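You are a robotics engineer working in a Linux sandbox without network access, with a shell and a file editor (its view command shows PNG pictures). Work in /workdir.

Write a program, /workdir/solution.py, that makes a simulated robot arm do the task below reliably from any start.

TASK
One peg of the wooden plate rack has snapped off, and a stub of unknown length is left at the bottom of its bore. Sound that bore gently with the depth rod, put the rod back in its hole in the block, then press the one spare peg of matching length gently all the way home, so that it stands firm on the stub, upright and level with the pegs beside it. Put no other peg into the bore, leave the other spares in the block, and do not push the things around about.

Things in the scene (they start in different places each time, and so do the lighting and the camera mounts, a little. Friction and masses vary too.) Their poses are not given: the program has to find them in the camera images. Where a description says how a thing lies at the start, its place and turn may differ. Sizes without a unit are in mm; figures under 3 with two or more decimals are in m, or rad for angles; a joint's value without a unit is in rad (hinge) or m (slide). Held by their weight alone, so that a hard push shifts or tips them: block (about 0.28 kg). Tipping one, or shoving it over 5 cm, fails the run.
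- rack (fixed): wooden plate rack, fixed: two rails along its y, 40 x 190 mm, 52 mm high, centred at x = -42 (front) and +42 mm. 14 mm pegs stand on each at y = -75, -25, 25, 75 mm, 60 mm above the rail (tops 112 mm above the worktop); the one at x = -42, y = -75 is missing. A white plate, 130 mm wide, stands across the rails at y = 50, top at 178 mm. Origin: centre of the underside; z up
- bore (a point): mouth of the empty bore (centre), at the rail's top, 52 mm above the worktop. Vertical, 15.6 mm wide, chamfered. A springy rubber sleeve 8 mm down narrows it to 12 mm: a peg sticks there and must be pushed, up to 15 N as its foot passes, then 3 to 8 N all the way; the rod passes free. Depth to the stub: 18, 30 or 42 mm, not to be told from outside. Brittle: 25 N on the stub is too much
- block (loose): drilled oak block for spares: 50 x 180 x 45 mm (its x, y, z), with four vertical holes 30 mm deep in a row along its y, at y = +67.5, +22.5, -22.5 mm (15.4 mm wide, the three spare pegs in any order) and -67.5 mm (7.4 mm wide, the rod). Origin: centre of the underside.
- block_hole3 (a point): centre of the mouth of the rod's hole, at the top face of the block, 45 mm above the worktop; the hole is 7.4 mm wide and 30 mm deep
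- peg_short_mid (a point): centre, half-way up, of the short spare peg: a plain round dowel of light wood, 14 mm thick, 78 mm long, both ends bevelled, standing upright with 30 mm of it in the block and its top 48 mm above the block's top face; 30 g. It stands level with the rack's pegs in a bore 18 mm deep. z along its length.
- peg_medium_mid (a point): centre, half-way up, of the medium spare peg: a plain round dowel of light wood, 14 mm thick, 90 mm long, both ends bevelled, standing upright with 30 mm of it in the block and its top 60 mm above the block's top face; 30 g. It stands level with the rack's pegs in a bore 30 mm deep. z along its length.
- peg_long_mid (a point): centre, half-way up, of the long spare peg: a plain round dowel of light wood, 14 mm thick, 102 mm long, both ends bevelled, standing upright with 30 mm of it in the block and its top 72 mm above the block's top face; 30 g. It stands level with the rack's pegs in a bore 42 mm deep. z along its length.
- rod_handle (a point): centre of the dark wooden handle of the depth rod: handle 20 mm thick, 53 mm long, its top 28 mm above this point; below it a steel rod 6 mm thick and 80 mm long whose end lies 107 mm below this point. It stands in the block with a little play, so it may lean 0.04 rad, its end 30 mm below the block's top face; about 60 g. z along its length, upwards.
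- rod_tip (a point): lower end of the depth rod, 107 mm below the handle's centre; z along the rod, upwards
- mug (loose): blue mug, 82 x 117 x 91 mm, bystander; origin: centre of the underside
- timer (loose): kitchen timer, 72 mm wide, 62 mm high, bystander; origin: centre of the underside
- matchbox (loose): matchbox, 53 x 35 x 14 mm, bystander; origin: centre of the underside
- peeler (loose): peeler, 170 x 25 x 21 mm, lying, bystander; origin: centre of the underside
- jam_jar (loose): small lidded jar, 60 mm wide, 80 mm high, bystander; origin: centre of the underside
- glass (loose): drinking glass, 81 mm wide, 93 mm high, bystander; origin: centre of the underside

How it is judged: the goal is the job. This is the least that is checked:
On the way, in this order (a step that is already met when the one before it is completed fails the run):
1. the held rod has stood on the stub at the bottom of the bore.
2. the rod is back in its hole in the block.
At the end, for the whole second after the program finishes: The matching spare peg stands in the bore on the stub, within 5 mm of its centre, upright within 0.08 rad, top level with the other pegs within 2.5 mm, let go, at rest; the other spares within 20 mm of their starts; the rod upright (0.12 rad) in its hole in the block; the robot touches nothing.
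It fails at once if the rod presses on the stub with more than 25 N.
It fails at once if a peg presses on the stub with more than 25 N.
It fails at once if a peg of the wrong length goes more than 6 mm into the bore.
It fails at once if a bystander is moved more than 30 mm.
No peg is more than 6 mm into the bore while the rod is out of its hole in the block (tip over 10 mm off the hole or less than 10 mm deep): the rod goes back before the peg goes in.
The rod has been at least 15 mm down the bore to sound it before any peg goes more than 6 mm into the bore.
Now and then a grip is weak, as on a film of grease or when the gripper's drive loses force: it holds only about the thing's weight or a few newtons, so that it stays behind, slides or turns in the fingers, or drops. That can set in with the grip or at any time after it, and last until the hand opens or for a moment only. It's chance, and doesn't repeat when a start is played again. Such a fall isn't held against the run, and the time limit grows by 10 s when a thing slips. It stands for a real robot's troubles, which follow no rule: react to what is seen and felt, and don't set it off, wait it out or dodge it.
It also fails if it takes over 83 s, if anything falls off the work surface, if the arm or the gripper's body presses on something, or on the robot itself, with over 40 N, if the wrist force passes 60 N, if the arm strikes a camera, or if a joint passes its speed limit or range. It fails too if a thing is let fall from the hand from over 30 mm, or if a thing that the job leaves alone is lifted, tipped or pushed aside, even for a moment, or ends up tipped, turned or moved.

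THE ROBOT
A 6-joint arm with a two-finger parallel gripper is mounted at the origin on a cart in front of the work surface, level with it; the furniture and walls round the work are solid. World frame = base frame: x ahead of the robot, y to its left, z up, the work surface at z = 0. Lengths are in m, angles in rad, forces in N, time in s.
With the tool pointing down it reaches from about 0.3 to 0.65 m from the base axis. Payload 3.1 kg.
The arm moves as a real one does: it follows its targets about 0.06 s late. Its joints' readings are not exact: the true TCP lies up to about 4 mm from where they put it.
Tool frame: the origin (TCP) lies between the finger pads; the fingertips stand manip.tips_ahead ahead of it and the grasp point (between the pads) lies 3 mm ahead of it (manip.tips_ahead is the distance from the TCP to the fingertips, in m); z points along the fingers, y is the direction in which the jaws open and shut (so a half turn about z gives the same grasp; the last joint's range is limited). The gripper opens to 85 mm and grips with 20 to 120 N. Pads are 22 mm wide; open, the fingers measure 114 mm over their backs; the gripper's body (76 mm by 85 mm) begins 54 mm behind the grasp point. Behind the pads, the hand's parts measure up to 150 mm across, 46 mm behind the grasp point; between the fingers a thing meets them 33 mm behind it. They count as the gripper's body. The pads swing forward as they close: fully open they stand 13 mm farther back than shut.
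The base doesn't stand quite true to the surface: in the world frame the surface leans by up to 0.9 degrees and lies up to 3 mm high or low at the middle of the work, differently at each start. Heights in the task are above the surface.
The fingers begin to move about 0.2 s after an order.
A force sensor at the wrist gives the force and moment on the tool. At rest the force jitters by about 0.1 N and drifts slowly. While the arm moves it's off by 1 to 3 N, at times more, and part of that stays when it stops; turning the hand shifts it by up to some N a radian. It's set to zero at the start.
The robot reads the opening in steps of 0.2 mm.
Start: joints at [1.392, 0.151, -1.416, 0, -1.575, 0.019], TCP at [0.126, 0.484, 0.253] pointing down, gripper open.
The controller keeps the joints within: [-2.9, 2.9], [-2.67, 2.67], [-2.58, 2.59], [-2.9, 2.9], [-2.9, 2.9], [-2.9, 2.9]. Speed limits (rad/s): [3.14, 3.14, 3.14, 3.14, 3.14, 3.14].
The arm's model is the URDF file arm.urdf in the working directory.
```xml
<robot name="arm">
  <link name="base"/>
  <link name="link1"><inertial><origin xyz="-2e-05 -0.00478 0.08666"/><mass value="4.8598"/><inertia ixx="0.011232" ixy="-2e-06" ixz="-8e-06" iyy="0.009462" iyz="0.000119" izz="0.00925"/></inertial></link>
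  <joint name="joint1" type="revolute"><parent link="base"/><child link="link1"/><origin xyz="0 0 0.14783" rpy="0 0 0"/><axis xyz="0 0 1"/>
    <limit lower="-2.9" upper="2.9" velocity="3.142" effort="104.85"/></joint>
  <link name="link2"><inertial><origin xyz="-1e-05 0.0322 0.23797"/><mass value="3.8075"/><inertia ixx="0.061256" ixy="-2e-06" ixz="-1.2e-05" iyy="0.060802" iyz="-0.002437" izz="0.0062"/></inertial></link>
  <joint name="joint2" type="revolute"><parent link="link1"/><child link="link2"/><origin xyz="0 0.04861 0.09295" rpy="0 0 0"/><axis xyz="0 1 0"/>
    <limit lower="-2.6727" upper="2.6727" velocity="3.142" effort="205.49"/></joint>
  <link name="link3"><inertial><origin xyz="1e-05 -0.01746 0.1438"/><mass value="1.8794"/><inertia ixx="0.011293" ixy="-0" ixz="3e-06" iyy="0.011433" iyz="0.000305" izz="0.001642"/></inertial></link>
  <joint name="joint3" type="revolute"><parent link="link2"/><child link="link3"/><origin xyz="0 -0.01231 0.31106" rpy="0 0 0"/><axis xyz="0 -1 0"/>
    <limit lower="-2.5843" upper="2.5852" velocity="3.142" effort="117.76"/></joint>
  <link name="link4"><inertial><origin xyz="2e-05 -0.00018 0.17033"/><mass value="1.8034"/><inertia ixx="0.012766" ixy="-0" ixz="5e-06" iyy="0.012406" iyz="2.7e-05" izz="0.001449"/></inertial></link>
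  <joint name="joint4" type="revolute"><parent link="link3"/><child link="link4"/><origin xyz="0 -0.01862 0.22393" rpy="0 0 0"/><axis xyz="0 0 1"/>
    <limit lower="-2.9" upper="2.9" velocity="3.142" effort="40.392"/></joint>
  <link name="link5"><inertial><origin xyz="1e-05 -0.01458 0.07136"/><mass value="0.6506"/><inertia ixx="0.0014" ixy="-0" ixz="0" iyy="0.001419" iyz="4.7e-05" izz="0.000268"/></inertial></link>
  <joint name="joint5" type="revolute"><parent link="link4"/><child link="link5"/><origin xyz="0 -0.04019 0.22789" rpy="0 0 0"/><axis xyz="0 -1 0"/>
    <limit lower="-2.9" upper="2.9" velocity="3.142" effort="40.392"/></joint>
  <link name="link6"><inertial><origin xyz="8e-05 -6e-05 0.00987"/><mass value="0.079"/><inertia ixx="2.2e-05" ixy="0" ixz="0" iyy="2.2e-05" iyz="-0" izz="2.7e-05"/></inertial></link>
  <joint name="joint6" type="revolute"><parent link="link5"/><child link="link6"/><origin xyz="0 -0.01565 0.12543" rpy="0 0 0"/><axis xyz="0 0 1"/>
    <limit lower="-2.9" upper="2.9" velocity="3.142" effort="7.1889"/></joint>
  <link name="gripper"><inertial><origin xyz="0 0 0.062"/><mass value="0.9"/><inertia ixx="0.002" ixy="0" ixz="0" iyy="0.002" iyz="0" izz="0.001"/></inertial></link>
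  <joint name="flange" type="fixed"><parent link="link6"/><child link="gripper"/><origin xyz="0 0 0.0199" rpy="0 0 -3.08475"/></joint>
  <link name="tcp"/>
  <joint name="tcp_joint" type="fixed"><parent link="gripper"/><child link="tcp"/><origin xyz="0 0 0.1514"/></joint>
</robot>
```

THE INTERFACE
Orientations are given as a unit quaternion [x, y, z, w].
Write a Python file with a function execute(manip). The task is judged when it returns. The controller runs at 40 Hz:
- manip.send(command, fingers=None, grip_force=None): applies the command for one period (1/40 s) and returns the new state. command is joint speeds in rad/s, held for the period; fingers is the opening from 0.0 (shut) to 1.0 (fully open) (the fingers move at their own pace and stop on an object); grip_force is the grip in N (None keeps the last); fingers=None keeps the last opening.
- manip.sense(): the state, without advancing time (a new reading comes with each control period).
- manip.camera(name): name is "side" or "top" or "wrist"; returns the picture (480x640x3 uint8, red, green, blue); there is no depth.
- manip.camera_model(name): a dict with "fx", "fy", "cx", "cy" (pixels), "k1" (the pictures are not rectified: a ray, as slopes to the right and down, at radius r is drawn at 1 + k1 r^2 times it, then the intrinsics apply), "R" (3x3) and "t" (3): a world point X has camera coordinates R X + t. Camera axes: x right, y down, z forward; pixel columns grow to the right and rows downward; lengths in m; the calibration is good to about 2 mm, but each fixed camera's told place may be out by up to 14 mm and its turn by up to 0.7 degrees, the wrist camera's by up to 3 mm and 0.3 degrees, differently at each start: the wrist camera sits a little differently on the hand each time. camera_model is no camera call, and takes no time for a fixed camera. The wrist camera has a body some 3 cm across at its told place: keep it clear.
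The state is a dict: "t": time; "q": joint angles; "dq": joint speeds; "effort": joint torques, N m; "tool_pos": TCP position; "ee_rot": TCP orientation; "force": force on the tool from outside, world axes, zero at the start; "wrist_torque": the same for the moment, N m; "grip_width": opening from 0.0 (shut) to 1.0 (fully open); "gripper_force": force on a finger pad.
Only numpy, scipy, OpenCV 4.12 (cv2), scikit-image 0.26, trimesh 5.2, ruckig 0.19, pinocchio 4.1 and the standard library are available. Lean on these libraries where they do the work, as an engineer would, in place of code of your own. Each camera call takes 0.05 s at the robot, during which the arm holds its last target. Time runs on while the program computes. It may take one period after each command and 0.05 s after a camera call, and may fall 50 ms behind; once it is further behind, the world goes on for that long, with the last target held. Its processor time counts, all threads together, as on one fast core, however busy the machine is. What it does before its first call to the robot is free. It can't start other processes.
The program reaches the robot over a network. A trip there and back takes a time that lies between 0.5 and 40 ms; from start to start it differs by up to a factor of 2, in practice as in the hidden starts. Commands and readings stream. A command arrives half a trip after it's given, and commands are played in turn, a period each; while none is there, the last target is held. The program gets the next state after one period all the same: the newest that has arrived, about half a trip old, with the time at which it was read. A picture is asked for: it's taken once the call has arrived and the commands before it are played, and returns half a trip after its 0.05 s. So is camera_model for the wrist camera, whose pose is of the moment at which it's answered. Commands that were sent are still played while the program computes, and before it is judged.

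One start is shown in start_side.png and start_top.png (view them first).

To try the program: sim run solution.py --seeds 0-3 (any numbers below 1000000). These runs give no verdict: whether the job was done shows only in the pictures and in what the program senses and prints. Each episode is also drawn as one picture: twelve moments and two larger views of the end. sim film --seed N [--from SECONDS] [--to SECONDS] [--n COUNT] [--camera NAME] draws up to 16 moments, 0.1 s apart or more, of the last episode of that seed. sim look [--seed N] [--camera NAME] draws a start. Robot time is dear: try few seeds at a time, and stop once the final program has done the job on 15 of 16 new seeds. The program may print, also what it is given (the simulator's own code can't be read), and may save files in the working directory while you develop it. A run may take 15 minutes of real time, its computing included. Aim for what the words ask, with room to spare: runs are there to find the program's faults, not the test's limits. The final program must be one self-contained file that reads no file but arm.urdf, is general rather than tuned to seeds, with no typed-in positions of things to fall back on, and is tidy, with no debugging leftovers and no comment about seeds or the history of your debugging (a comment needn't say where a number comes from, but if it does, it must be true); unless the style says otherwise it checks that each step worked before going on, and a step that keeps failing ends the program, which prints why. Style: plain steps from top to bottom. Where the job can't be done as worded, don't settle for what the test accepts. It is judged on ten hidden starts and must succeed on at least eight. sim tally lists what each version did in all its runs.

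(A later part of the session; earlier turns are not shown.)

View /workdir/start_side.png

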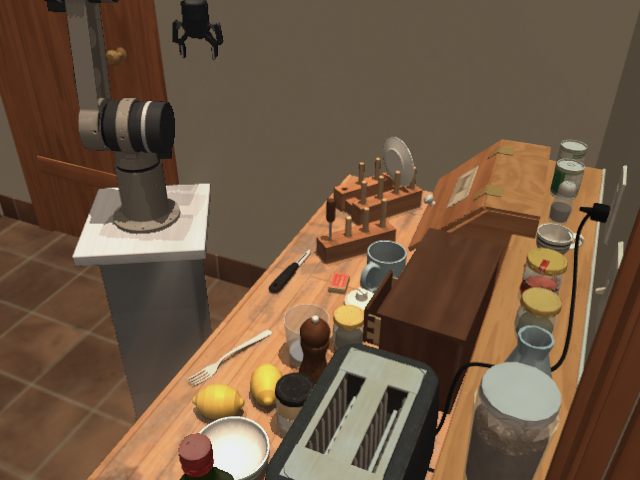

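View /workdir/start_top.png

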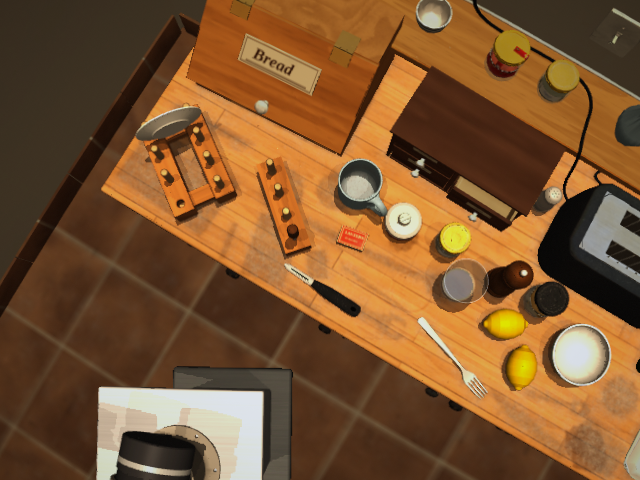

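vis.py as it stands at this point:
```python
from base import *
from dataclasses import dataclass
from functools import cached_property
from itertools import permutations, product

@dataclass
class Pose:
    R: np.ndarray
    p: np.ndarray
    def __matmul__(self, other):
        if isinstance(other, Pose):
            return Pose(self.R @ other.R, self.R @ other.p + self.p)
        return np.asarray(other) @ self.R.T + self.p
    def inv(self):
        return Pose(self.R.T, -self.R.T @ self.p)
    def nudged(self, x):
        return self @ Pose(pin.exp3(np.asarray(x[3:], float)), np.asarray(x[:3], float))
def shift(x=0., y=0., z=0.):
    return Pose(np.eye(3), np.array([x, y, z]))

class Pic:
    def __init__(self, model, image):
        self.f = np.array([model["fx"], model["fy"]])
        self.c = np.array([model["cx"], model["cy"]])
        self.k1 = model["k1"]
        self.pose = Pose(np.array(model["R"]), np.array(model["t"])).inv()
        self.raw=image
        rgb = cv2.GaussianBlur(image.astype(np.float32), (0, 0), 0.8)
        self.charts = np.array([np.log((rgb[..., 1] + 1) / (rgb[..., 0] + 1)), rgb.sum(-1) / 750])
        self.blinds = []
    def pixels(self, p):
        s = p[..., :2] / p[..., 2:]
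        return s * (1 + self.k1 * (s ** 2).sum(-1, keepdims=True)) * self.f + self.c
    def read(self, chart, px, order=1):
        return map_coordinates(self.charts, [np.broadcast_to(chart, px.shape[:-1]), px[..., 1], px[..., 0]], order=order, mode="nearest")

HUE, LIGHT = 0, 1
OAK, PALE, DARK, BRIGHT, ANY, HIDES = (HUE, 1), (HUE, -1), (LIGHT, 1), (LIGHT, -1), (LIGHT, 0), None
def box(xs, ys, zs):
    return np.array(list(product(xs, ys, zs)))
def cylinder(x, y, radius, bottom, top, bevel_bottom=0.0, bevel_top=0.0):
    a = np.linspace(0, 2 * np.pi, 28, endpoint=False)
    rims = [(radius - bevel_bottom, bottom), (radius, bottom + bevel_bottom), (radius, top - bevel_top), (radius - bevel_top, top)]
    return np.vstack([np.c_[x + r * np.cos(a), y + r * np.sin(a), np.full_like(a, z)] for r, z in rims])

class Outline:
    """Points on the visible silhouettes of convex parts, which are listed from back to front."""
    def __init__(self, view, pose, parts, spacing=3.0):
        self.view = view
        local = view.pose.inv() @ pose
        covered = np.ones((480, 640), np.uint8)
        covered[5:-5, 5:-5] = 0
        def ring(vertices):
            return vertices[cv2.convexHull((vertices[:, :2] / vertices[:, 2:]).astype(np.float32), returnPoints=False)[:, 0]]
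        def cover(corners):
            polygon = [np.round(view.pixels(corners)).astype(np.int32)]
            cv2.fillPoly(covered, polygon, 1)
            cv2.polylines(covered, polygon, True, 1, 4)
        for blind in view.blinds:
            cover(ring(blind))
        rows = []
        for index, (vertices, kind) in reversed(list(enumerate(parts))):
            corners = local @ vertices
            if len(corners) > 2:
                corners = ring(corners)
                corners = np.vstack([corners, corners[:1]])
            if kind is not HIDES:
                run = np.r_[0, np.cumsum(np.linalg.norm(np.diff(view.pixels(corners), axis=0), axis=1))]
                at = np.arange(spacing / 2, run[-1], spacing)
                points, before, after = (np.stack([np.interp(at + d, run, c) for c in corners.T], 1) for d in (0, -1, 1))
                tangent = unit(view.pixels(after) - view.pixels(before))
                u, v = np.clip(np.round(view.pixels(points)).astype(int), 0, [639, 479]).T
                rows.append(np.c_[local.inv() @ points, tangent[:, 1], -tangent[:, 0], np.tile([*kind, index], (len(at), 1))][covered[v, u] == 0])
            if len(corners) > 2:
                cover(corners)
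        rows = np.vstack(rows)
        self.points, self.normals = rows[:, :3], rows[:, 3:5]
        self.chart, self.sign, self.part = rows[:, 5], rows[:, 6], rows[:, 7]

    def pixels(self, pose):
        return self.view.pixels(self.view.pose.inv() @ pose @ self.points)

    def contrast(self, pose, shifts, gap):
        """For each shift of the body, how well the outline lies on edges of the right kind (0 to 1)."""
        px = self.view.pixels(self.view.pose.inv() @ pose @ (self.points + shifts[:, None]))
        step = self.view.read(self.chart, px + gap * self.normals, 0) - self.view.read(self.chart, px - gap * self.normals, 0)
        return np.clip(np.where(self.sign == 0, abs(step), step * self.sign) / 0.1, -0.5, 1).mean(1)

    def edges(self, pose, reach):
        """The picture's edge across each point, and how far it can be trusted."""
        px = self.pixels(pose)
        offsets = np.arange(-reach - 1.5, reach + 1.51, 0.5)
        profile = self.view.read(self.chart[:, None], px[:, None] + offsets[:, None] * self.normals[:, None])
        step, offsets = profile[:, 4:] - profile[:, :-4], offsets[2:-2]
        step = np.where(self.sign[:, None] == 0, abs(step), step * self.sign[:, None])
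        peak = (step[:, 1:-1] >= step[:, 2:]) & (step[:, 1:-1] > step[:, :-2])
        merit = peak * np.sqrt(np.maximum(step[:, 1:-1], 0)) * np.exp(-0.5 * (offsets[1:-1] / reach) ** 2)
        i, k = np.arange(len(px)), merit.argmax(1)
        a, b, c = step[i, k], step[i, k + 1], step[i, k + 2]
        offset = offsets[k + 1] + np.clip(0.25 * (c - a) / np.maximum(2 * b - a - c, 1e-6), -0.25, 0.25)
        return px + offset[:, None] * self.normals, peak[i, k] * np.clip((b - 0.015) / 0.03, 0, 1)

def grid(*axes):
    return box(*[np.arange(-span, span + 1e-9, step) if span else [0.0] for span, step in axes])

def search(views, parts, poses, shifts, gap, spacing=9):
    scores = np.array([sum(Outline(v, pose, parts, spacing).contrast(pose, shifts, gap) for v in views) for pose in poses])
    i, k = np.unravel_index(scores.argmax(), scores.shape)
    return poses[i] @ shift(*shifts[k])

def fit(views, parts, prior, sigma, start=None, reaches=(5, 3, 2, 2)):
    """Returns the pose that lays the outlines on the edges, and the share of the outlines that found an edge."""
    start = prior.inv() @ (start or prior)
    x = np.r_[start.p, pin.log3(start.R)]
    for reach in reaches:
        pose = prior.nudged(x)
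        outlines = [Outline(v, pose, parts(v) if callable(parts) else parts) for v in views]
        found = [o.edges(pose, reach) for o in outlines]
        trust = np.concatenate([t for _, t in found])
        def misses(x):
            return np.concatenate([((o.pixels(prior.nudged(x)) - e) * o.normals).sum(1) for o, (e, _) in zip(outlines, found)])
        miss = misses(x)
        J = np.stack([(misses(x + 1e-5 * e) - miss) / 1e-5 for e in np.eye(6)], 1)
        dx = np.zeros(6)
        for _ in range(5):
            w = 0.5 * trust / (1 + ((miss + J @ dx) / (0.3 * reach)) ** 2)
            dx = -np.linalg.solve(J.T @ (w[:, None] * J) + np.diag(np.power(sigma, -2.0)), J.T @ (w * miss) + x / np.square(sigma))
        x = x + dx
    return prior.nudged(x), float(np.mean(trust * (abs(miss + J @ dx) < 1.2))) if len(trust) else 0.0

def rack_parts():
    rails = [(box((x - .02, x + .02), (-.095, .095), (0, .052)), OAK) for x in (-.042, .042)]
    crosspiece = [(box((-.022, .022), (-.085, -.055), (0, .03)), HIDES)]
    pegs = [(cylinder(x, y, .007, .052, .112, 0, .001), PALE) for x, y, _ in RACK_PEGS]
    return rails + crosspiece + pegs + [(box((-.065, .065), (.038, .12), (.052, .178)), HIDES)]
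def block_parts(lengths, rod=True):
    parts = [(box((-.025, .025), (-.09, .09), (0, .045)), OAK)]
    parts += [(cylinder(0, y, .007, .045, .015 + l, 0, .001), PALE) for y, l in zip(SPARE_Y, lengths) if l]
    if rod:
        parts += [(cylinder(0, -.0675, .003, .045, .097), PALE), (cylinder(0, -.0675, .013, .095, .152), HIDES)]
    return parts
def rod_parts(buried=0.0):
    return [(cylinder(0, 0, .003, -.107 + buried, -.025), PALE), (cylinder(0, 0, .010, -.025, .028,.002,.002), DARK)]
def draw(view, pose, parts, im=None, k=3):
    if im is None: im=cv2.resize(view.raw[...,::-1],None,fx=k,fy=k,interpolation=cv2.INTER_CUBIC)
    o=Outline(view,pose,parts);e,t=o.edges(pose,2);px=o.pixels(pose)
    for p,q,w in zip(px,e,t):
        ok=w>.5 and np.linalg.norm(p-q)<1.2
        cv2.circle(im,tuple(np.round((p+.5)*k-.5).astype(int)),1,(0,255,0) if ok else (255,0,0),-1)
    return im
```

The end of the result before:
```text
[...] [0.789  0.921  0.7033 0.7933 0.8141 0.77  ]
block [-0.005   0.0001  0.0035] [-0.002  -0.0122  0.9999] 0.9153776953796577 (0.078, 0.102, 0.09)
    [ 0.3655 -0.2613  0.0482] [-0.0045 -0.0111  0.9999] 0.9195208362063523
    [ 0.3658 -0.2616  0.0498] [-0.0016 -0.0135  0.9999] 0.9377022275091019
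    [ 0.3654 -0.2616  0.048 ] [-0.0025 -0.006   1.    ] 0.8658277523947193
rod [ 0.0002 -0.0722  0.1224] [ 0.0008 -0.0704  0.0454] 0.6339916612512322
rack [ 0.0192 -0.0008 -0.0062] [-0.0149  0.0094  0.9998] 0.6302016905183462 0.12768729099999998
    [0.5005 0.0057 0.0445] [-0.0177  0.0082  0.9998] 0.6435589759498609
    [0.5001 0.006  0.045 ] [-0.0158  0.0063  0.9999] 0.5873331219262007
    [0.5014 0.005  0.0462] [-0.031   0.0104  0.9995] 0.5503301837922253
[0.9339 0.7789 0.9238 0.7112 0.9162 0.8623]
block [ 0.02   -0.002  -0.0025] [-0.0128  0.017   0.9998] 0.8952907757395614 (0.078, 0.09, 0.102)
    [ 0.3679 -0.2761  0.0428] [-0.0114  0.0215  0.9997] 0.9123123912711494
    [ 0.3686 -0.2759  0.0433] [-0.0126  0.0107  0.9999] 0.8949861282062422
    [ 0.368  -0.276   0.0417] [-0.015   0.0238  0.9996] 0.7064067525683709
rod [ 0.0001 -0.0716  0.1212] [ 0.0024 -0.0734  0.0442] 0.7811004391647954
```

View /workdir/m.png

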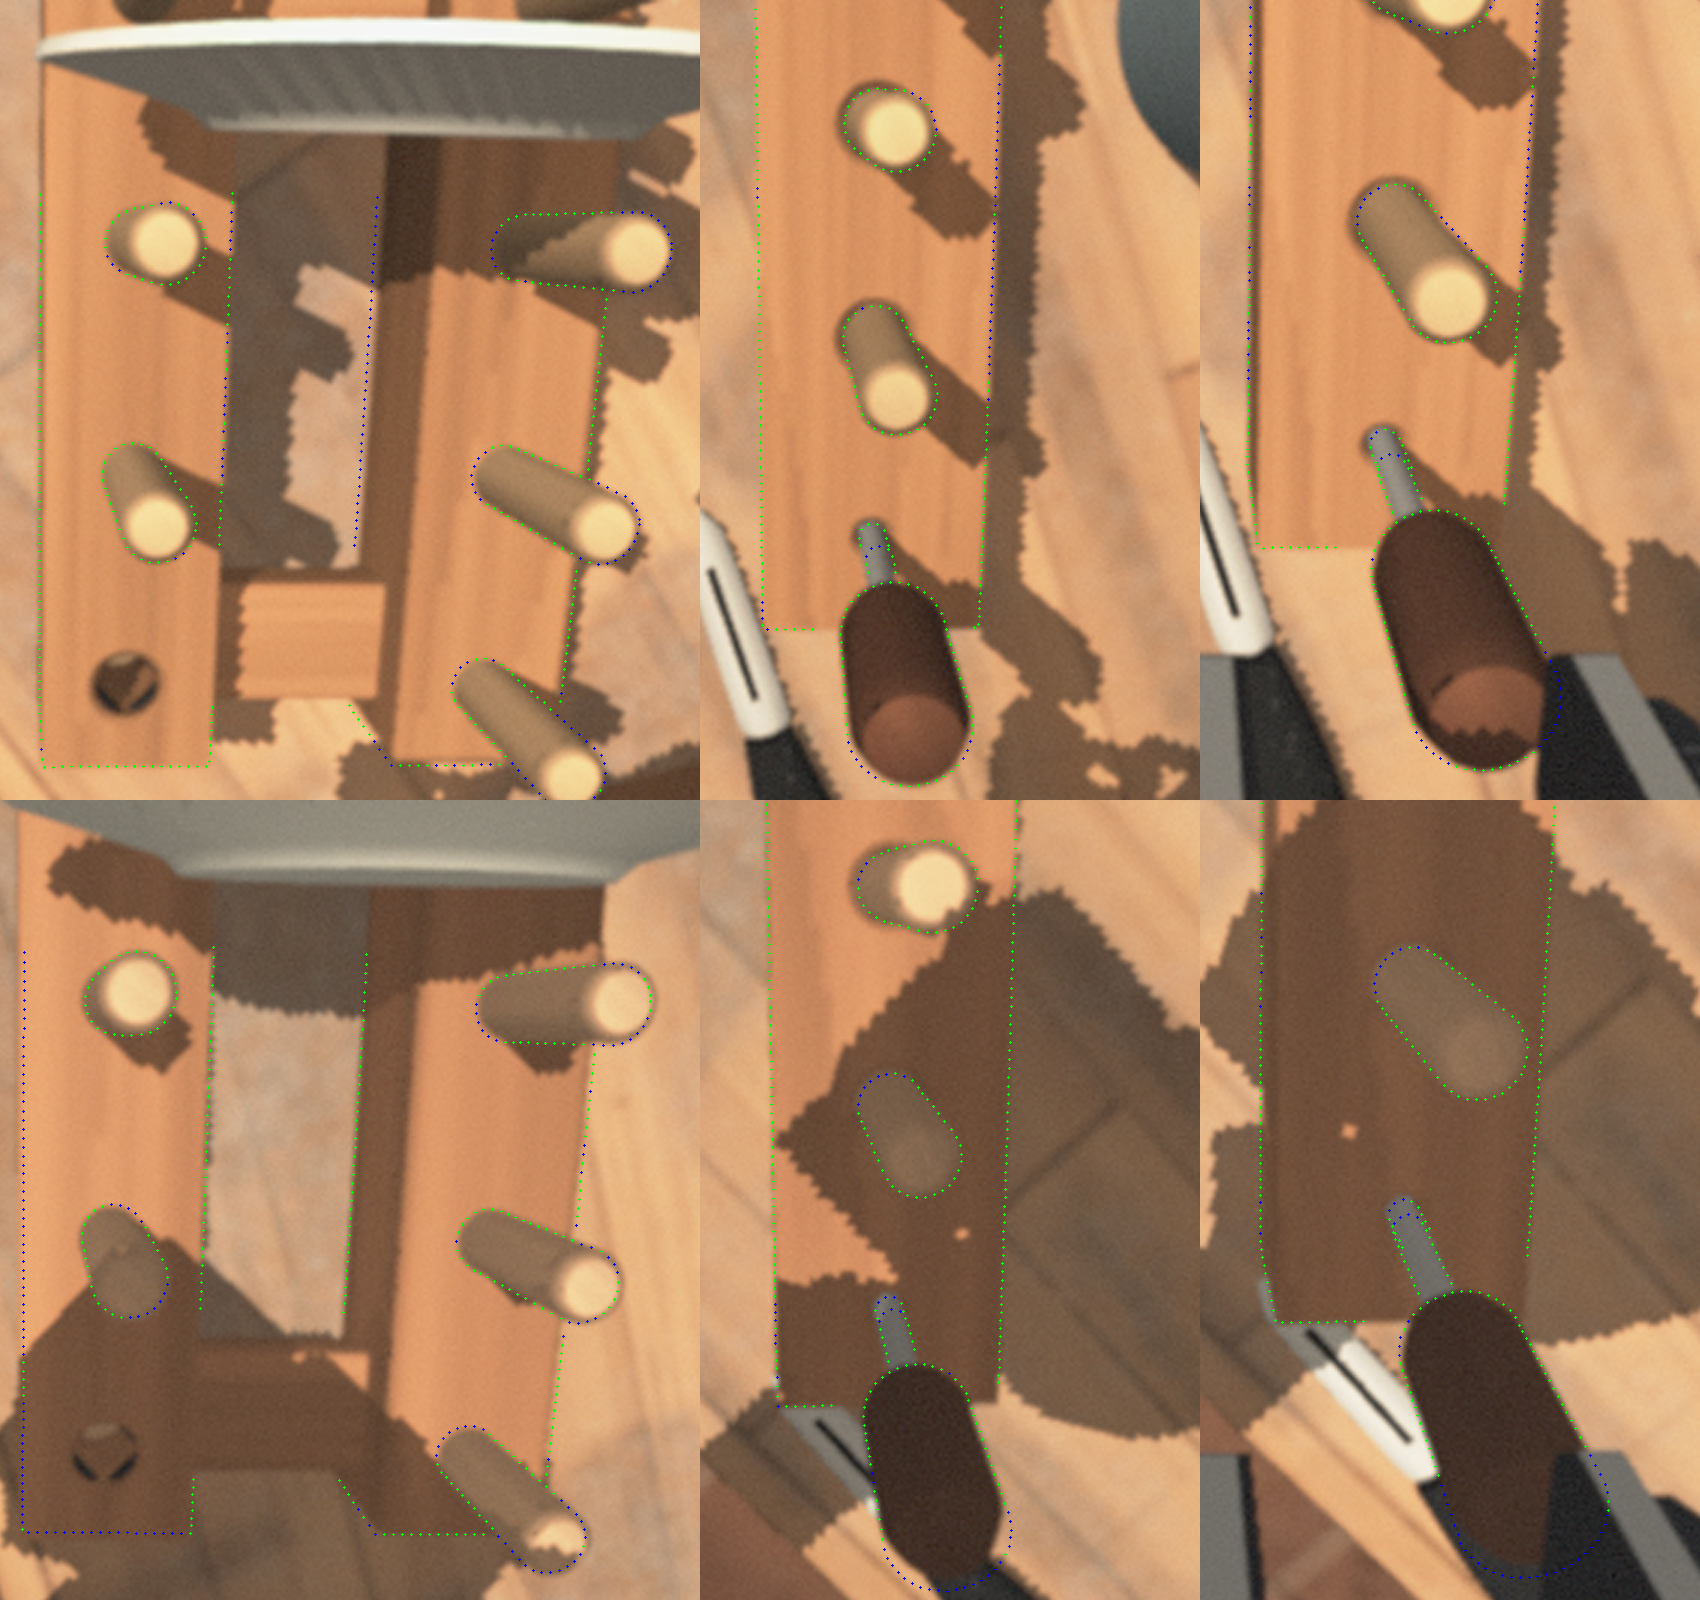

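```bash
cd /workdir; python - <<'E'
s=open('vis.py').read()
s=s.replace('''        rgb = cv2.GaussianBlur(image.astype(np.float32), (0, 0), 0.8)
        self.charts = np.array([np.log((rgb[..., 1] + 1) / (rgb[..., 0] + 1)), rgb.sum(-1) / 750])''','''        red, green, blue = cv2.split(image.astype(np.float32) + 1)
        self.charts = np.array([cv2.GaussianBlur(c, (0, 0), 0.8) for c in (np.log(green / red), (red + green + blue) / 750)])''')
open('vis.py','w').write(s)
E
cat > t4.py <<'E'
from vis import *
import glob,pickle,time
np.set_printoptions(precision=4,suppress=True,linewidth=200)
def pad_parts(w,g):
    x,rub,th,dz,ln=g
    tip=.022-(.0569-np.sqrt(.05715**2-(w/2-.005)**2))+dz
    out=[]
    for s in(1,-1):
        a,b=s*(w/2+rub),s*(w/2+th)
        seg=lambda p,q,k:(np.array([p,q])[::s],k)
        out+=[seg([x,a,tip-ln+.003],[x,a,tip-.002],BRIGHT),seg([x,a+s*.001,tip],[x,b-s*.001,tip],ANY),seg([x,b,tip-.014],[x,b,tip-ln+.003],BRIGHT)]
    return out
g=[.011,.0013,.0076,0,.0375]
D=[pickle.load(open(f,'rb')) for f in sorted(glob.glob('d/s_*'))]
def hand(s): return Pose(Rotation.from_quat(s['ee_rot']).as_matrix(),s['tool_pos'])
ims=[]
X=[]
for d in D:
    v=Pic(*d['wrist']);v.pose=hand(d['s']).inv()@v.pose
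    P=pad_parts(.085,g)
    p=search([v],P,[shift()],grid((.004,.0005),(.004,.0005),(.003,.0015)),1.5,3)
    p,q=fit([v],P,shift(),[.003,.003,.003,.002,.002,.002],start=p,reaches=(3,2,2))
    X.append(np.r_[p.p*1e3,pin.log3(p.R)*1e3]);print(X[-1],q)
    ims.append(draw(v,p,P)[950:1400,550:1900])
print(np.mean(X,0),np.std(X,0))
cv2.imwrite('m.png',np.vstack(ims[:4]))
E
python t4.py
```

View /workdir/m.png

```text
[-0.4152  0.1379 -2.3786  0.0568  0.1426  0.0209] 0.491210664161528
[-1.4439  0.5229 -1.7773 -0.0858 -0.073   0.0358] 0.5857016283655007
[ 0.7672 -2.6582 -3.7683  0.2375 -0.1482 -0.2486] 0.6166156848271688
[ 2.0877 -0.5569 -4.4325  0.458  -0.1554 -0.5143] 0.6176470588235294
[ 1.1776  0.05   -3.668  -0.1663  0.0527  0.1834] 0.5385722988116073
[ 2.8768  0.8311 -0.0969 -0.2737 -0.0301  0.5589] 0.5520833333333334
[ 1.6227 -0.8476  0.3425  0.162   0.1155 -0.4713] 0.5368421052631579
[ 1.953  -1.517  -4.0763  0.2183 -0.1805 -0.4807] 0.6237623762376238
[-1.4743  0.8728 -1.1919 -0.0102  0.0218 -0.115 ] 0.5454545454545454
[-0.8399 -1.6661 -0.001   0.3018 -0.084  -0.1642] 0.5046665113833215
[ 0.1753 -1.002  -2.2743 -0.3852  0.0033  0.6631] 0.5608133336510321
[ 0.9428  1.3567 -2.45   -0.0492  0.0324 -0.0759] 0.5555555555555556
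[ 1.9308 -0.0434 -3.5611  0.3358 -0.1198 -0.4613] 0.5555555555555556
[-0.3572  0.9081 -1.8448  0.0806 -0.1052  0.1216] 0.5555555555555556
[ 1.5272 -2.5195 -3.3409  0.0045 -0.2135  0.346 ] 0.55
[ 1.7745  0.7172 -4.6134 -0.277   0.0534  0.0262] 0.6156689419465906
[ 0.3908 -1.2681 -5.1041 -0.2081 -0.0952  0.2351] 0.6116504854368932
[ 1.9577 -0.7226 -1.9026 -0.2918  0.0188  0.4086] 0.46646895733746613
[-0.7487 -0.5312 -3.7822 -0.1369 -0.0087  0.1347] 0.5294117647058824
[ 0.9064 -2.3073 -3.1543 -0.1799  0.0509  0.4206] 0.62
[ 2.1159 -0.5441 -4.1712  0.1471 -0.2112  0.0503] 0.6265486377516604
[ 2.835  -0.6757 -4.001  -0.2202 -0.0788 -0.0706] 0.6271039901759087
[ 0.7907 -0.3071 -2.3387  0.0059 -0.0547 -0.1669] 0.6046411445245197
[ 0.4023 -0.6665 -4.2242 -0.2327  0.0332 -0.3208] 0.5588235294117647
[ 0.8731 -0.5182 -2.8255 -0.0212 -0.0431  0.0048] [1.2386 1.0808 1.4865 0.2221 0.0971 0.3238]
```

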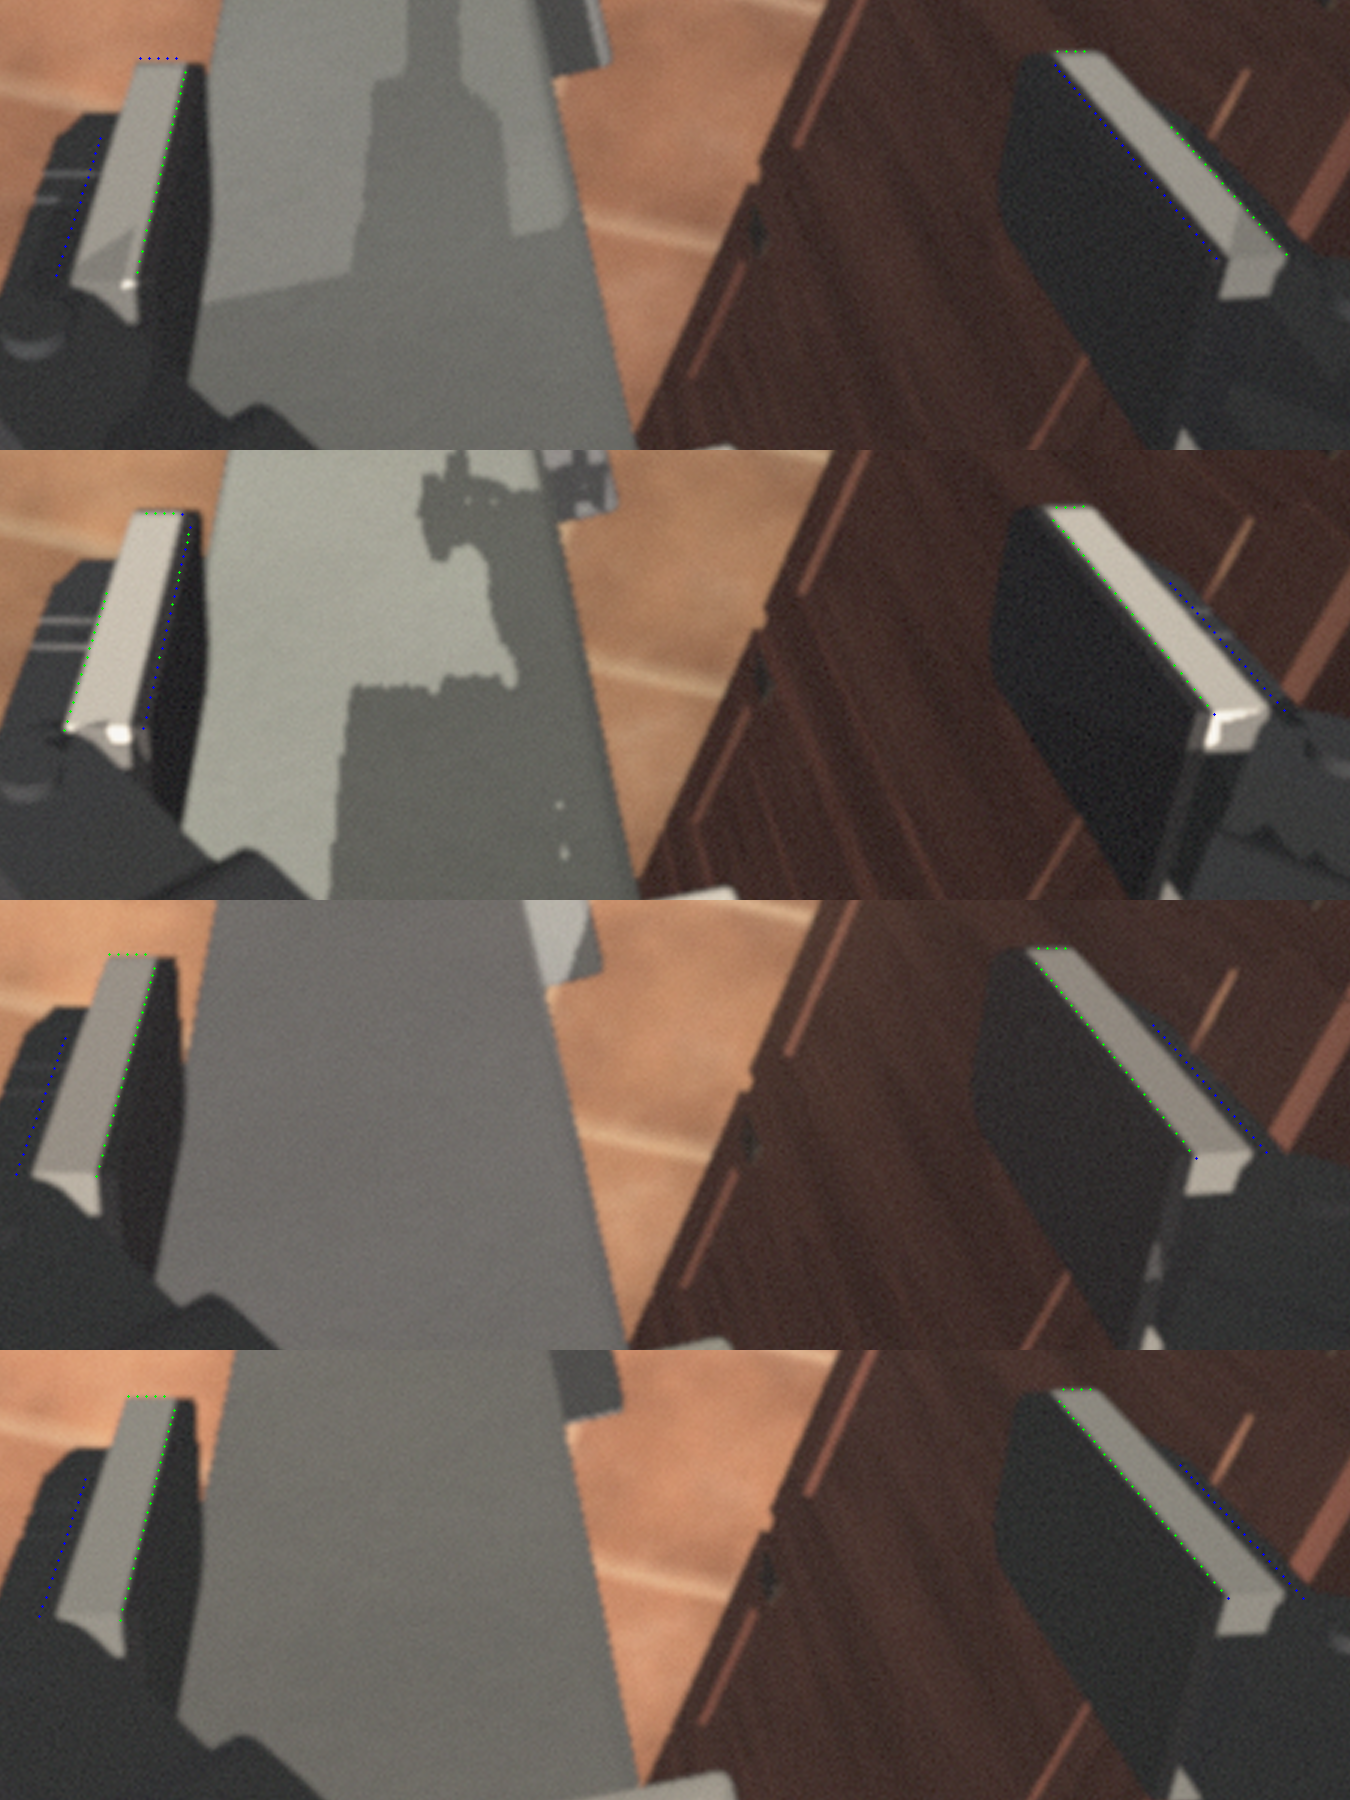

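```bash
cd /workdir; cat > t5.py <<'E'
exec(open('t4.py').read().split('ims=[]')[0])
W=[pickle.load(open(f,'rb')) for f in sorted(glob.glob('d/w_*'))]
sets=[]
def mk(m,im,s):
    v=Pic(m,im);v.pose=hand(D[0]['s']).inv()@Pic(*D[0]['wrist']).pose;v.w=s['grip_width']*.085;return v
for d in D: sets.append([mk(*d['wrist'],d['s'])])
for d in W: sets.append([mk(*d['shots'][i][1:4]) for i in(0,5,6,7)])
g=[.011,.0014,.0065,0,.0375]
X=[];res=[];Q=[]
for vs in sets:
    p=search(vs[:1],pad_parts(vs[0].w,g),[shift()],grid((.004,.0005),(.004,.0005),(.003,.0015)),1.5,3)
    p,q=fit(vs[:1],lambda v:pad_parts(v.w,g),shift(),[.003,.003,.003,.002,.002,.002],start=p,reaches=(3,2,2))
    X.append(np.r_[p.p*1e3,pin.log3(p.R)*1e3]);Q.append(q)
    for v in vs:
        o=Outline(v,p,pad_parts(v.w,g));e,t=o.edges(p,4);m=((e-o.pixels(p))*o.normals).sum(1)
        r=[np.median(m[o.part==k]) for k in range(6)];sl=[np.polyfit(o.points[o.part==k,2],m[o.part==k],1)[0]*.03 for k in(0,3)]
        if len(vs)>1: print(round(v.w,4),np.round(r,2),np.round(sl,2))
        else: res.append(r+sl)
print(np.mean(res,0),np.std(res,0));print(np.mean(X,0),np.std(X,0),np.round(Q,2))
print(sets[0][0].pose)
E
python t5.py
```

```text
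0.0851 [ 0.11 -0.58  0.14  0.19  0.19  0.21] [-0.83  0.04]
0.034 [-0.24 -1.08  0.53  0.18  0.82  0.4 ] [-0.23  0.02]
0.0 [-0.47 -0.79  0.7   0.04  0.    3.25] [0.13 0.78]
0.017 [-0.36 -0.39  0.65  0.08  0.23  1.63] [0.04 0.13]
0.0851 [ 0.23  0.11  0.36 -0.   -1.27  0.08] [ 0.43 -0.45]
0.034 [ 0.19 -1.6   0.14 -0.5  -3.44  0.93] [ 0.53 -0.39]
0.0 [ 0.06 -1.68  0.2  -0.56 -2.22  4.06] [ 0.83 -0.31]
0.017 [ 0.17 -1.66  0.19 -0.61 -2.39  2.52] [ 0.54 -0.4 ]
0.0851 [ 0.12  0.18  0.2   0.19 -0.54  0.18] [-0.42  0.52]
0.034 [-0.23 -0.17  0.58  0.14 -0.69  0.1 ] [-0.14  0.41]
0.0 [-0.5  -1.42  0.83  0.05 -0.98  0.46] [-0.06  0.66]
0.017 [-0.36 -1.69  0.66  0.15 -2.52  0.51] [-0.13  0.36]
[ 0.1222 -0.2733  0.2161  0.0655 -0.2361  0.1311 -0.0837 -0.    ] [0.0418 0.3447 0.0679 0.07   0.634  0.1152 0.2576 0.239 ]
[ 1.0844 -0.6517 -3.3572  0.0206 -0.1733 -0.0577] [1.2299 1.0277 1.1575 0.2767 0.1003 0.2373] [0.97 0.98 0.99 0.99 1.   0.99 0.98 0.99 0.99 0.97 0.99 0.99 0.99 1.   0.99 0.98 0.99 0.99 0.99 1.   1.   0.99 0.98 1.   0.96 0.96 0.98]
Pose(R=array([[-0.0004, -0.9472, -0.3206],
       [ 1.    , -0.0003, -0.0005],
       [ 0.0004, -0.3206,  0.9472]]), p=array([ 0.0838, -0.0246, -0.1196]))
```

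```bash
cd /workdir; python t3.py; cat > t6.py <<'E'
from vis import *
import glob,pickle
ims=[]
for f in sorted(glob.glob('d/w_*')):
    d=pickle.load(open(f,'rb'));V=[Pic(s[1],s[2]) for s in d['shots']]
    r0=Pose(d['rack'][1],d['rack'][0]);P=rack_parts()
    r=search(V[:1],P,[r0.nudged([0,0,0,0,0,a]) for a in(-.04,0,.04)],grid((.039,.003),(.039,.003),(0,0)),4,14)
    r=search(V[:1],P,[r.nudged([0,0,0,0,0,a]) for a in(-.02,0,.02)],grid((.003,.0015),(.003,.0015),(.009,.003)),2.5)
    row=[]
    for v in V[:2]:
        a,q=fit([v],P,r,[.01,.01,.01,.02,.02,.05],reaches=(8,6,5,4,3,3,2,2));print(a@BORE,q)
        im=cv2.cvtColor(np.clip((cv2.resize(v.charts[0],None,fx=3,fy=3,interpolation=cv2.INTER_CUBIC)+.5)*600,0,255).astype(np.uint8),cv2.COLOR_GRAY2BGR)
        row.append(draw(v,a,P,im)[50:850,800:1700])
    ims.append(np.hstack(row))
cv2.imwrite('m.png',np.vstack(ims[:2]))
E
python t6.py
```

View /workdir/m.png

```text
rack [-0.0143 -0.0053  0.0011] [-0.0028 -0.0092  1.    ] 0.7015647227666816 0.13339413700000002
    [ 0.4825 -0.0286  0.0519] [-0.0016 -0.0087  1.    ] 0.6941359290360335
    [ 0.4825 -0.0281  0.0533] [-0.0024 -0.015   0.9999] 0.6412380088621111
    [ 0.4833 -0.0291  0.0534] [-0.0031 -0.0076  1.    ] 0.6352525468633956
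[0.7355 0.8114 0.849  0.794  0.9633 0.8286]
block [-0.0111 -0.0046 -0.0001] [-0.0049 -0.0073  1.    ] 0.8717680215835572 (0.102, 0.078, 0.09)
    [ 0.3861 -0.2881  0.0466] [-0.0126 -0.0073  0.9999] 0.8601820966676145
    [ 0.3858 -0.288   0.0434] [-0.0066 -0.0084  0.9999] 0.9544849813303208
    [ 0.3857 -0.2885  0.045 ] [-0.0095  0.0012  1.    ] 0.8368440429875805
rod [-0.0002 -0.0681  0.1212] [ 0.0018 -0.0731  0.0444] 0.7926829268292683
rack [-0.0089 -0.0015  0.0017] [-0.0113  0.0035  0.9999] 0.607537373868368 0.14807349800000003
    [ 0.4616 -0.0356  0.0582] [-0.0109 -0.004   0.9999] 0.734987204207898
    [ 0.4621 -0.0368  0.0516] [-0.0128  0.0037  0.9999] 0.6115572956509282
    [ 0.4623 -0.0365  0.0552] [-0.0056 -0.0144  0.9999] 0.5906334611474962
[0.7934 0.9238 0.7058 0.7934 0.8191 0.7742]
block [-0.005   0.0001  0.0036] [-0.0018 -0.0122  0.9999] 0.9370368656870981 (0.078, 0.102, 0.09)
    [ 0.3655 -0.2613  0.0483] [-0.0039 -0.0108  0.9999] 0.9159811168346766
    [ 0.3657 -0.2616  0.0497] [-0.0011 -0.0134  0.9999] 0.9467437151644118
    [ 0.3654 -0.2616  0.0482] [-0.0028 -0.0064  1.    ] 0.867445598851453
rod [ 0.0002 -0.0722  0.1224] [ 0.0009 -0.0705  0.0455] 0.6396748036893893
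rack [ 0.0192 -0.0008 -0.0061] [-0.0155  0.0094  0.9998] 0.6354029383314915 0.13706422899999993
    [0.5005 0.0057 0.0446] [-0.0183  0.0085  0.9998] 0.6567902098846147
    [0.5001 0.006  0.045 ] [-0.0159  0.0065  0.9999] 0.5913173328248822
    [0.5014 0.005  0.0463] [-0.0303  0.0087  0.9995] 0.5519889875370934
[0.9294 0.7786 0.9127 0.7098 0.909  0.8613]
block [ 0.0199 -0.002  -0.0024] [-0.0124  0.0169  0.9998] 0.8840000491846307 (0.078, 0.09, 0.102)
    [ 0.3679 -0.2761  0.0428] [-0.0116  0.0207  0.9997] 0.9162615640993789
    [ 0.3685 -0.2759  0.0431] [-0.0106  0.0106  0.9999] 0.9016917262954274
    [ 0.3678 -0.2759  0.0423] [-0.0126  0.0238  0.9996] 0.7361427040220057
rod [ 0.0001 -0.0716  0.1212] [ 0.0025 -0.0734  0.0442] 0.787507786366084
[ 0.48250606 -0.02863409  0.05184828] 0.689512534481884
[ 0.48250401 -0.02814467  0.05338536] 0.6416421861049548
[ 0.4615819  -0.03553792  0.05862652] 0.7279463525085063
[ 0.4621353  -0.03684726  0.05164162] 0.6155159855851219
[0.50046362 0.00568669 0.04458775] 0.6575951338176395
[0.49990388 0.00589319 0.04506184] 0.5839846264618347
```

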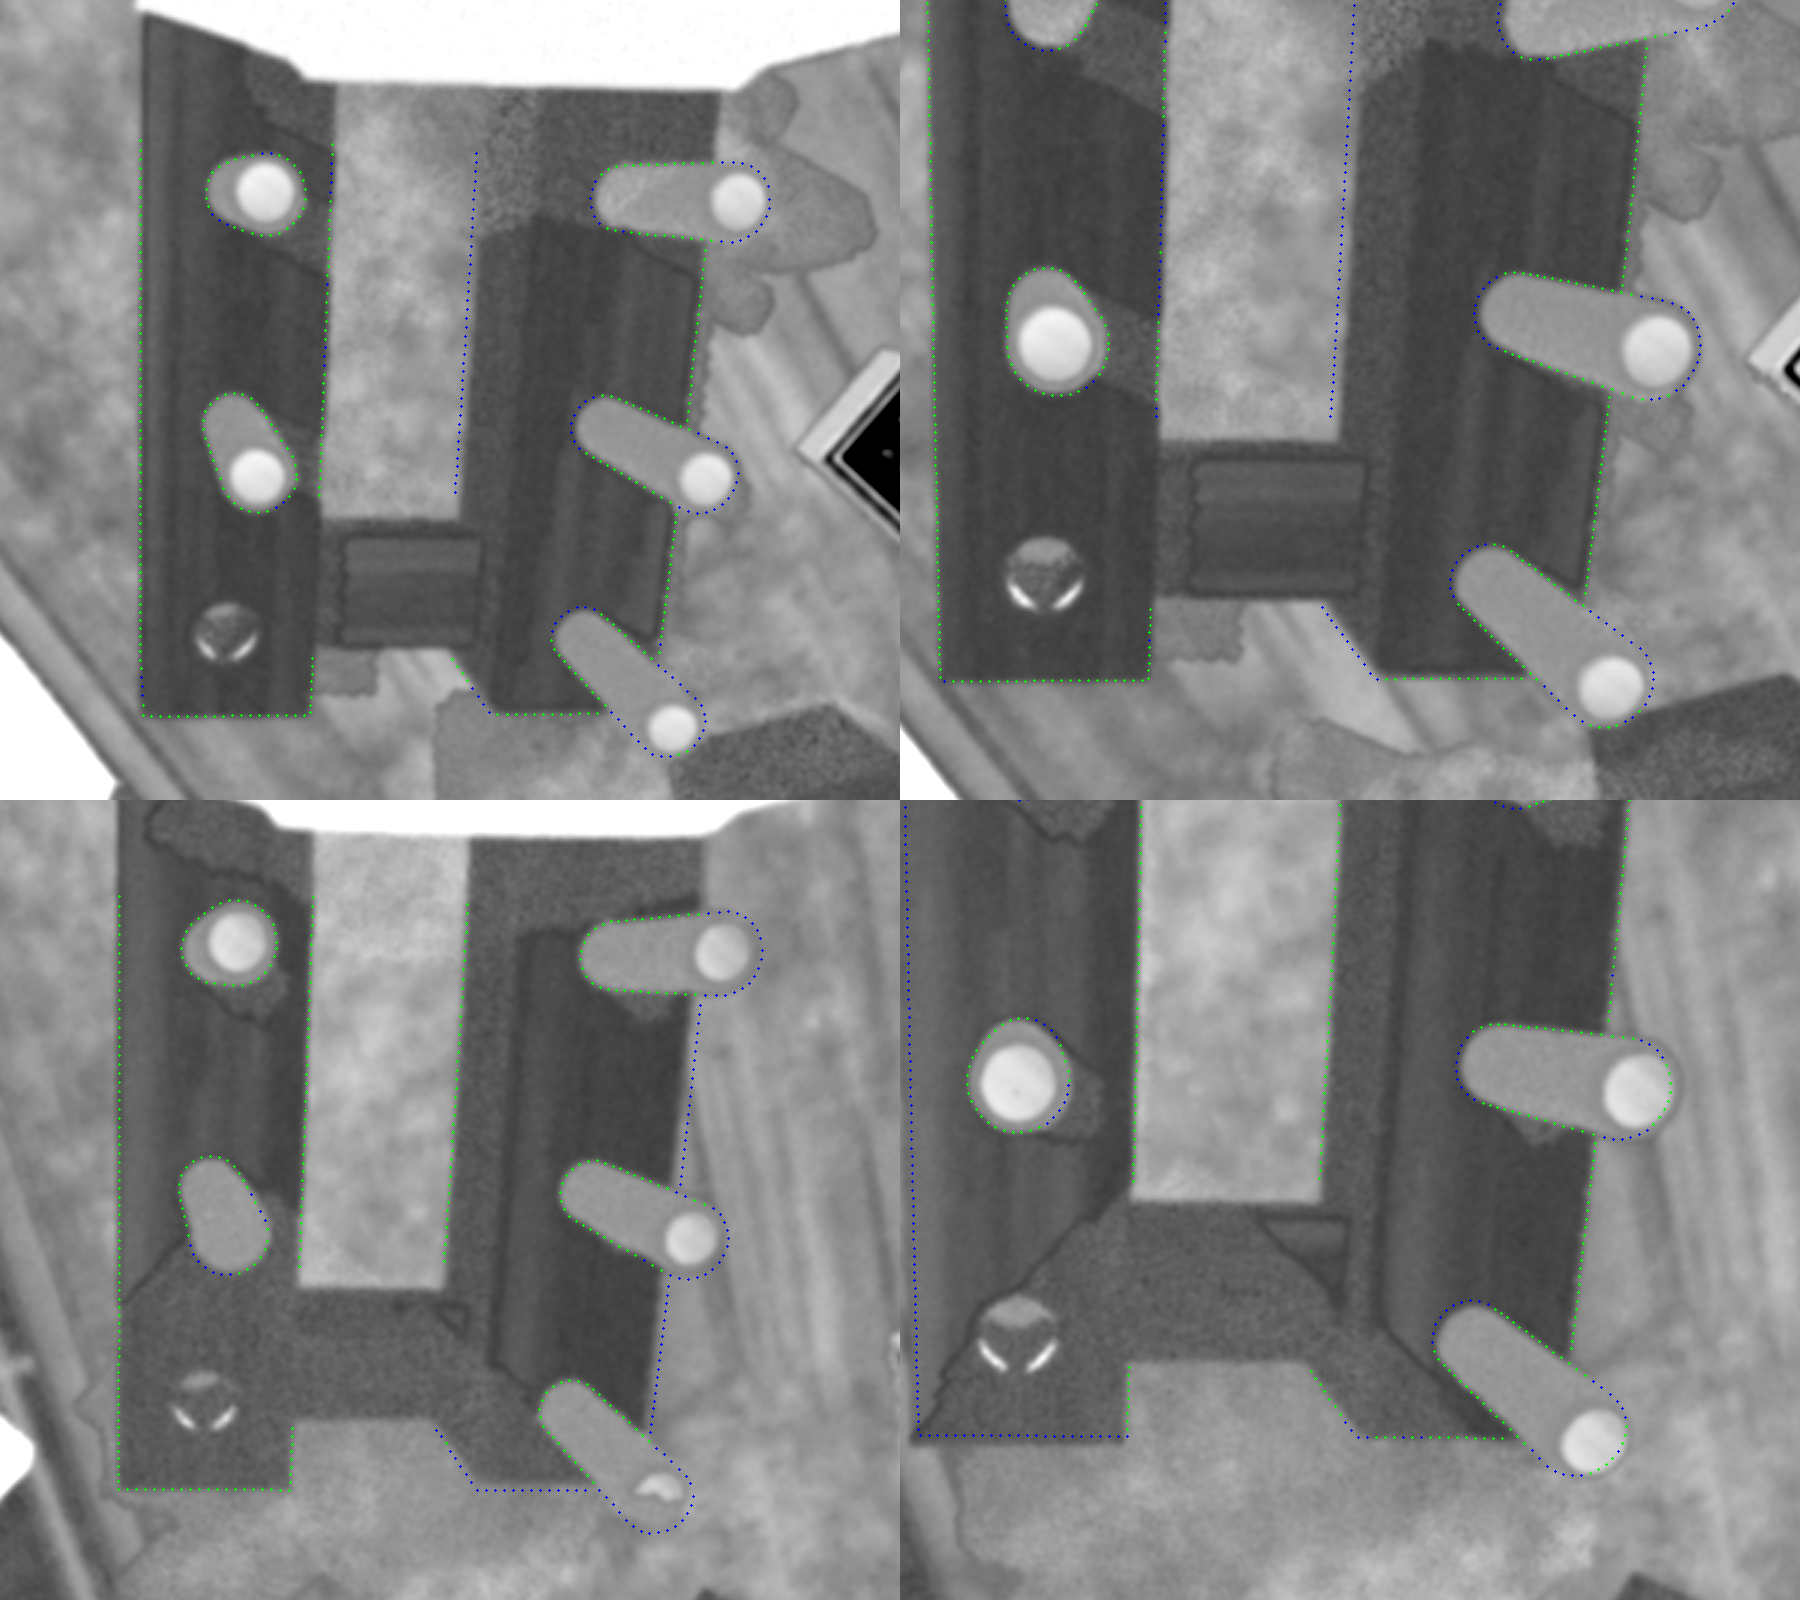

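```bash
cd /workdir; python - <<'E'
s=open('vis.py').read()
s=s.replace('''        return px + offset[:, None] * self.normals, peak''','''        edge = px + offset[:, None] * self.normals
        inside, outside = (self.view.read(LIGHT, edge + d * self.normals) for d in (-2, 2))
        self.lr = np.log(outside / inside) * (self.chart == HUE)
        offset += BIAS[0] * np.clip(self.lr, -1.2, 1.2)
        return px + offset[:, None] * self.normals, peak''').replace("HUE, LIGHT = 0, 1","HUE, LIGHT = 0, 1\nBIAS=[0]")
open('vis.py','w').write(s)
E
cat > t7.py <<'E'
from vis import *
import glob,pickle
np.set_printoptions(precision=2,suppress=True,linewidth=200)
S=[.01,.01,.01,.02,.02,.05]
D=[]
for f in sorted(glob.glob('d/w_*')):
    d=pickle.load(open(f,'rb'));V=[Pic(s[1],s[2]) for s in d['shots']]
    r0=Pose(d['rack'][1],d['rack'][0]);P=rack_parts()
    r=search(V[:1],P,[r0.nudged([0,0,0,0,0,a]) for a in(-.04,0,.04)],grid((.039,.003),(.039,.003),(0,0)),4,14)
    r=search(V[:1],P,[r.nudged([0,0,0,0,0,a]) for a in(-.02,0,.02)],grid((.003,.0015),(.003,.0015),(.009,.003)),2.5)
    D.append((V,r))
for b in (0,.5,1,1.5,2):
  BIAS[0]=b;M=[];Q=[];Z=[]
  for V,r in D:
    z=[]
    for v in V[:3]:
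        a,q=fit([v],P,r,S,reaches=(8,5,4,3,3,2));o=Outline(v,a,P);e,t=o.edges(a,3);m=((e-o.pixels(a))*o.normals).sum(1)
        M.append(np.c_[m,o.lr,o.sign,o.part][t>.8]);Q.append(q);z.append(a@BORE*1e3)
    Z.append(np.std(z,0))
  M=np.vstack(M);print(b,np.mean(Q),np.mean(Z,0))
  for sg in(1,-1):
    k=M[:,2]==sg;print('  ',sg,[round(np.median(M[k&(abs(M[:,1]-c)<.15),0]),2) for c in(-.9,-.6,-.3,0,.3,.6,.9)])
E
python t7.py 2>/dev/null | sed 's/np.float64//g'
```

```text
0 0.6356277231487193 [0.43 0.36 1.44]
   1 [(nan), (1.15), (0.6), (0.15), (-0.42), (-0.61), (nan)]
   -1 [(-0.14), (-1.4), (-0.42), (-0.18), (-0.5), (-1.37), (-1.22)]
0.5 0.6492296101016803 [0.42 0.34 1.37]
   1 [(nan), (0.96), (0.46), (0.18), (-0.34), (-0.45), (nan)]
   -1 [(-0.77), (-1.82), (-0.53), (-0.2), (-0.37), (-1.02), (-0.91)]
1 0.6697827218974677 [0.37 0.29 1.52]
   1 [(nan), (0.7), (0.34), (0.22), (-0.31), (-0.37), (nan)]
   -1 [(-1.77), (-1.97), (-0.65), (-0.15), (-0.28), (-0.8), (-0.45)]
1.5 0.6805163910021992 [0.35 0.26 1.5 ]
   1 [(nan), (0.41), (0.15), (0.23), (-0.3), (-0.3), (nan)]
   -1 [(-3.08), (-2.34), (-0.82), (-0.13), (-0.18), (-0.45), (-0.06)]
2 0.711372203854577 [0.34 0.23 1.06]
   1 [(nan), (0.2), (0.11), (0.23), (-0.38), (-0.43), (nan)]
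   -1 [(-4.06), (-2.34), (-1.07), (-0.12), (-0.09), (-0.18), (0.04)]
```

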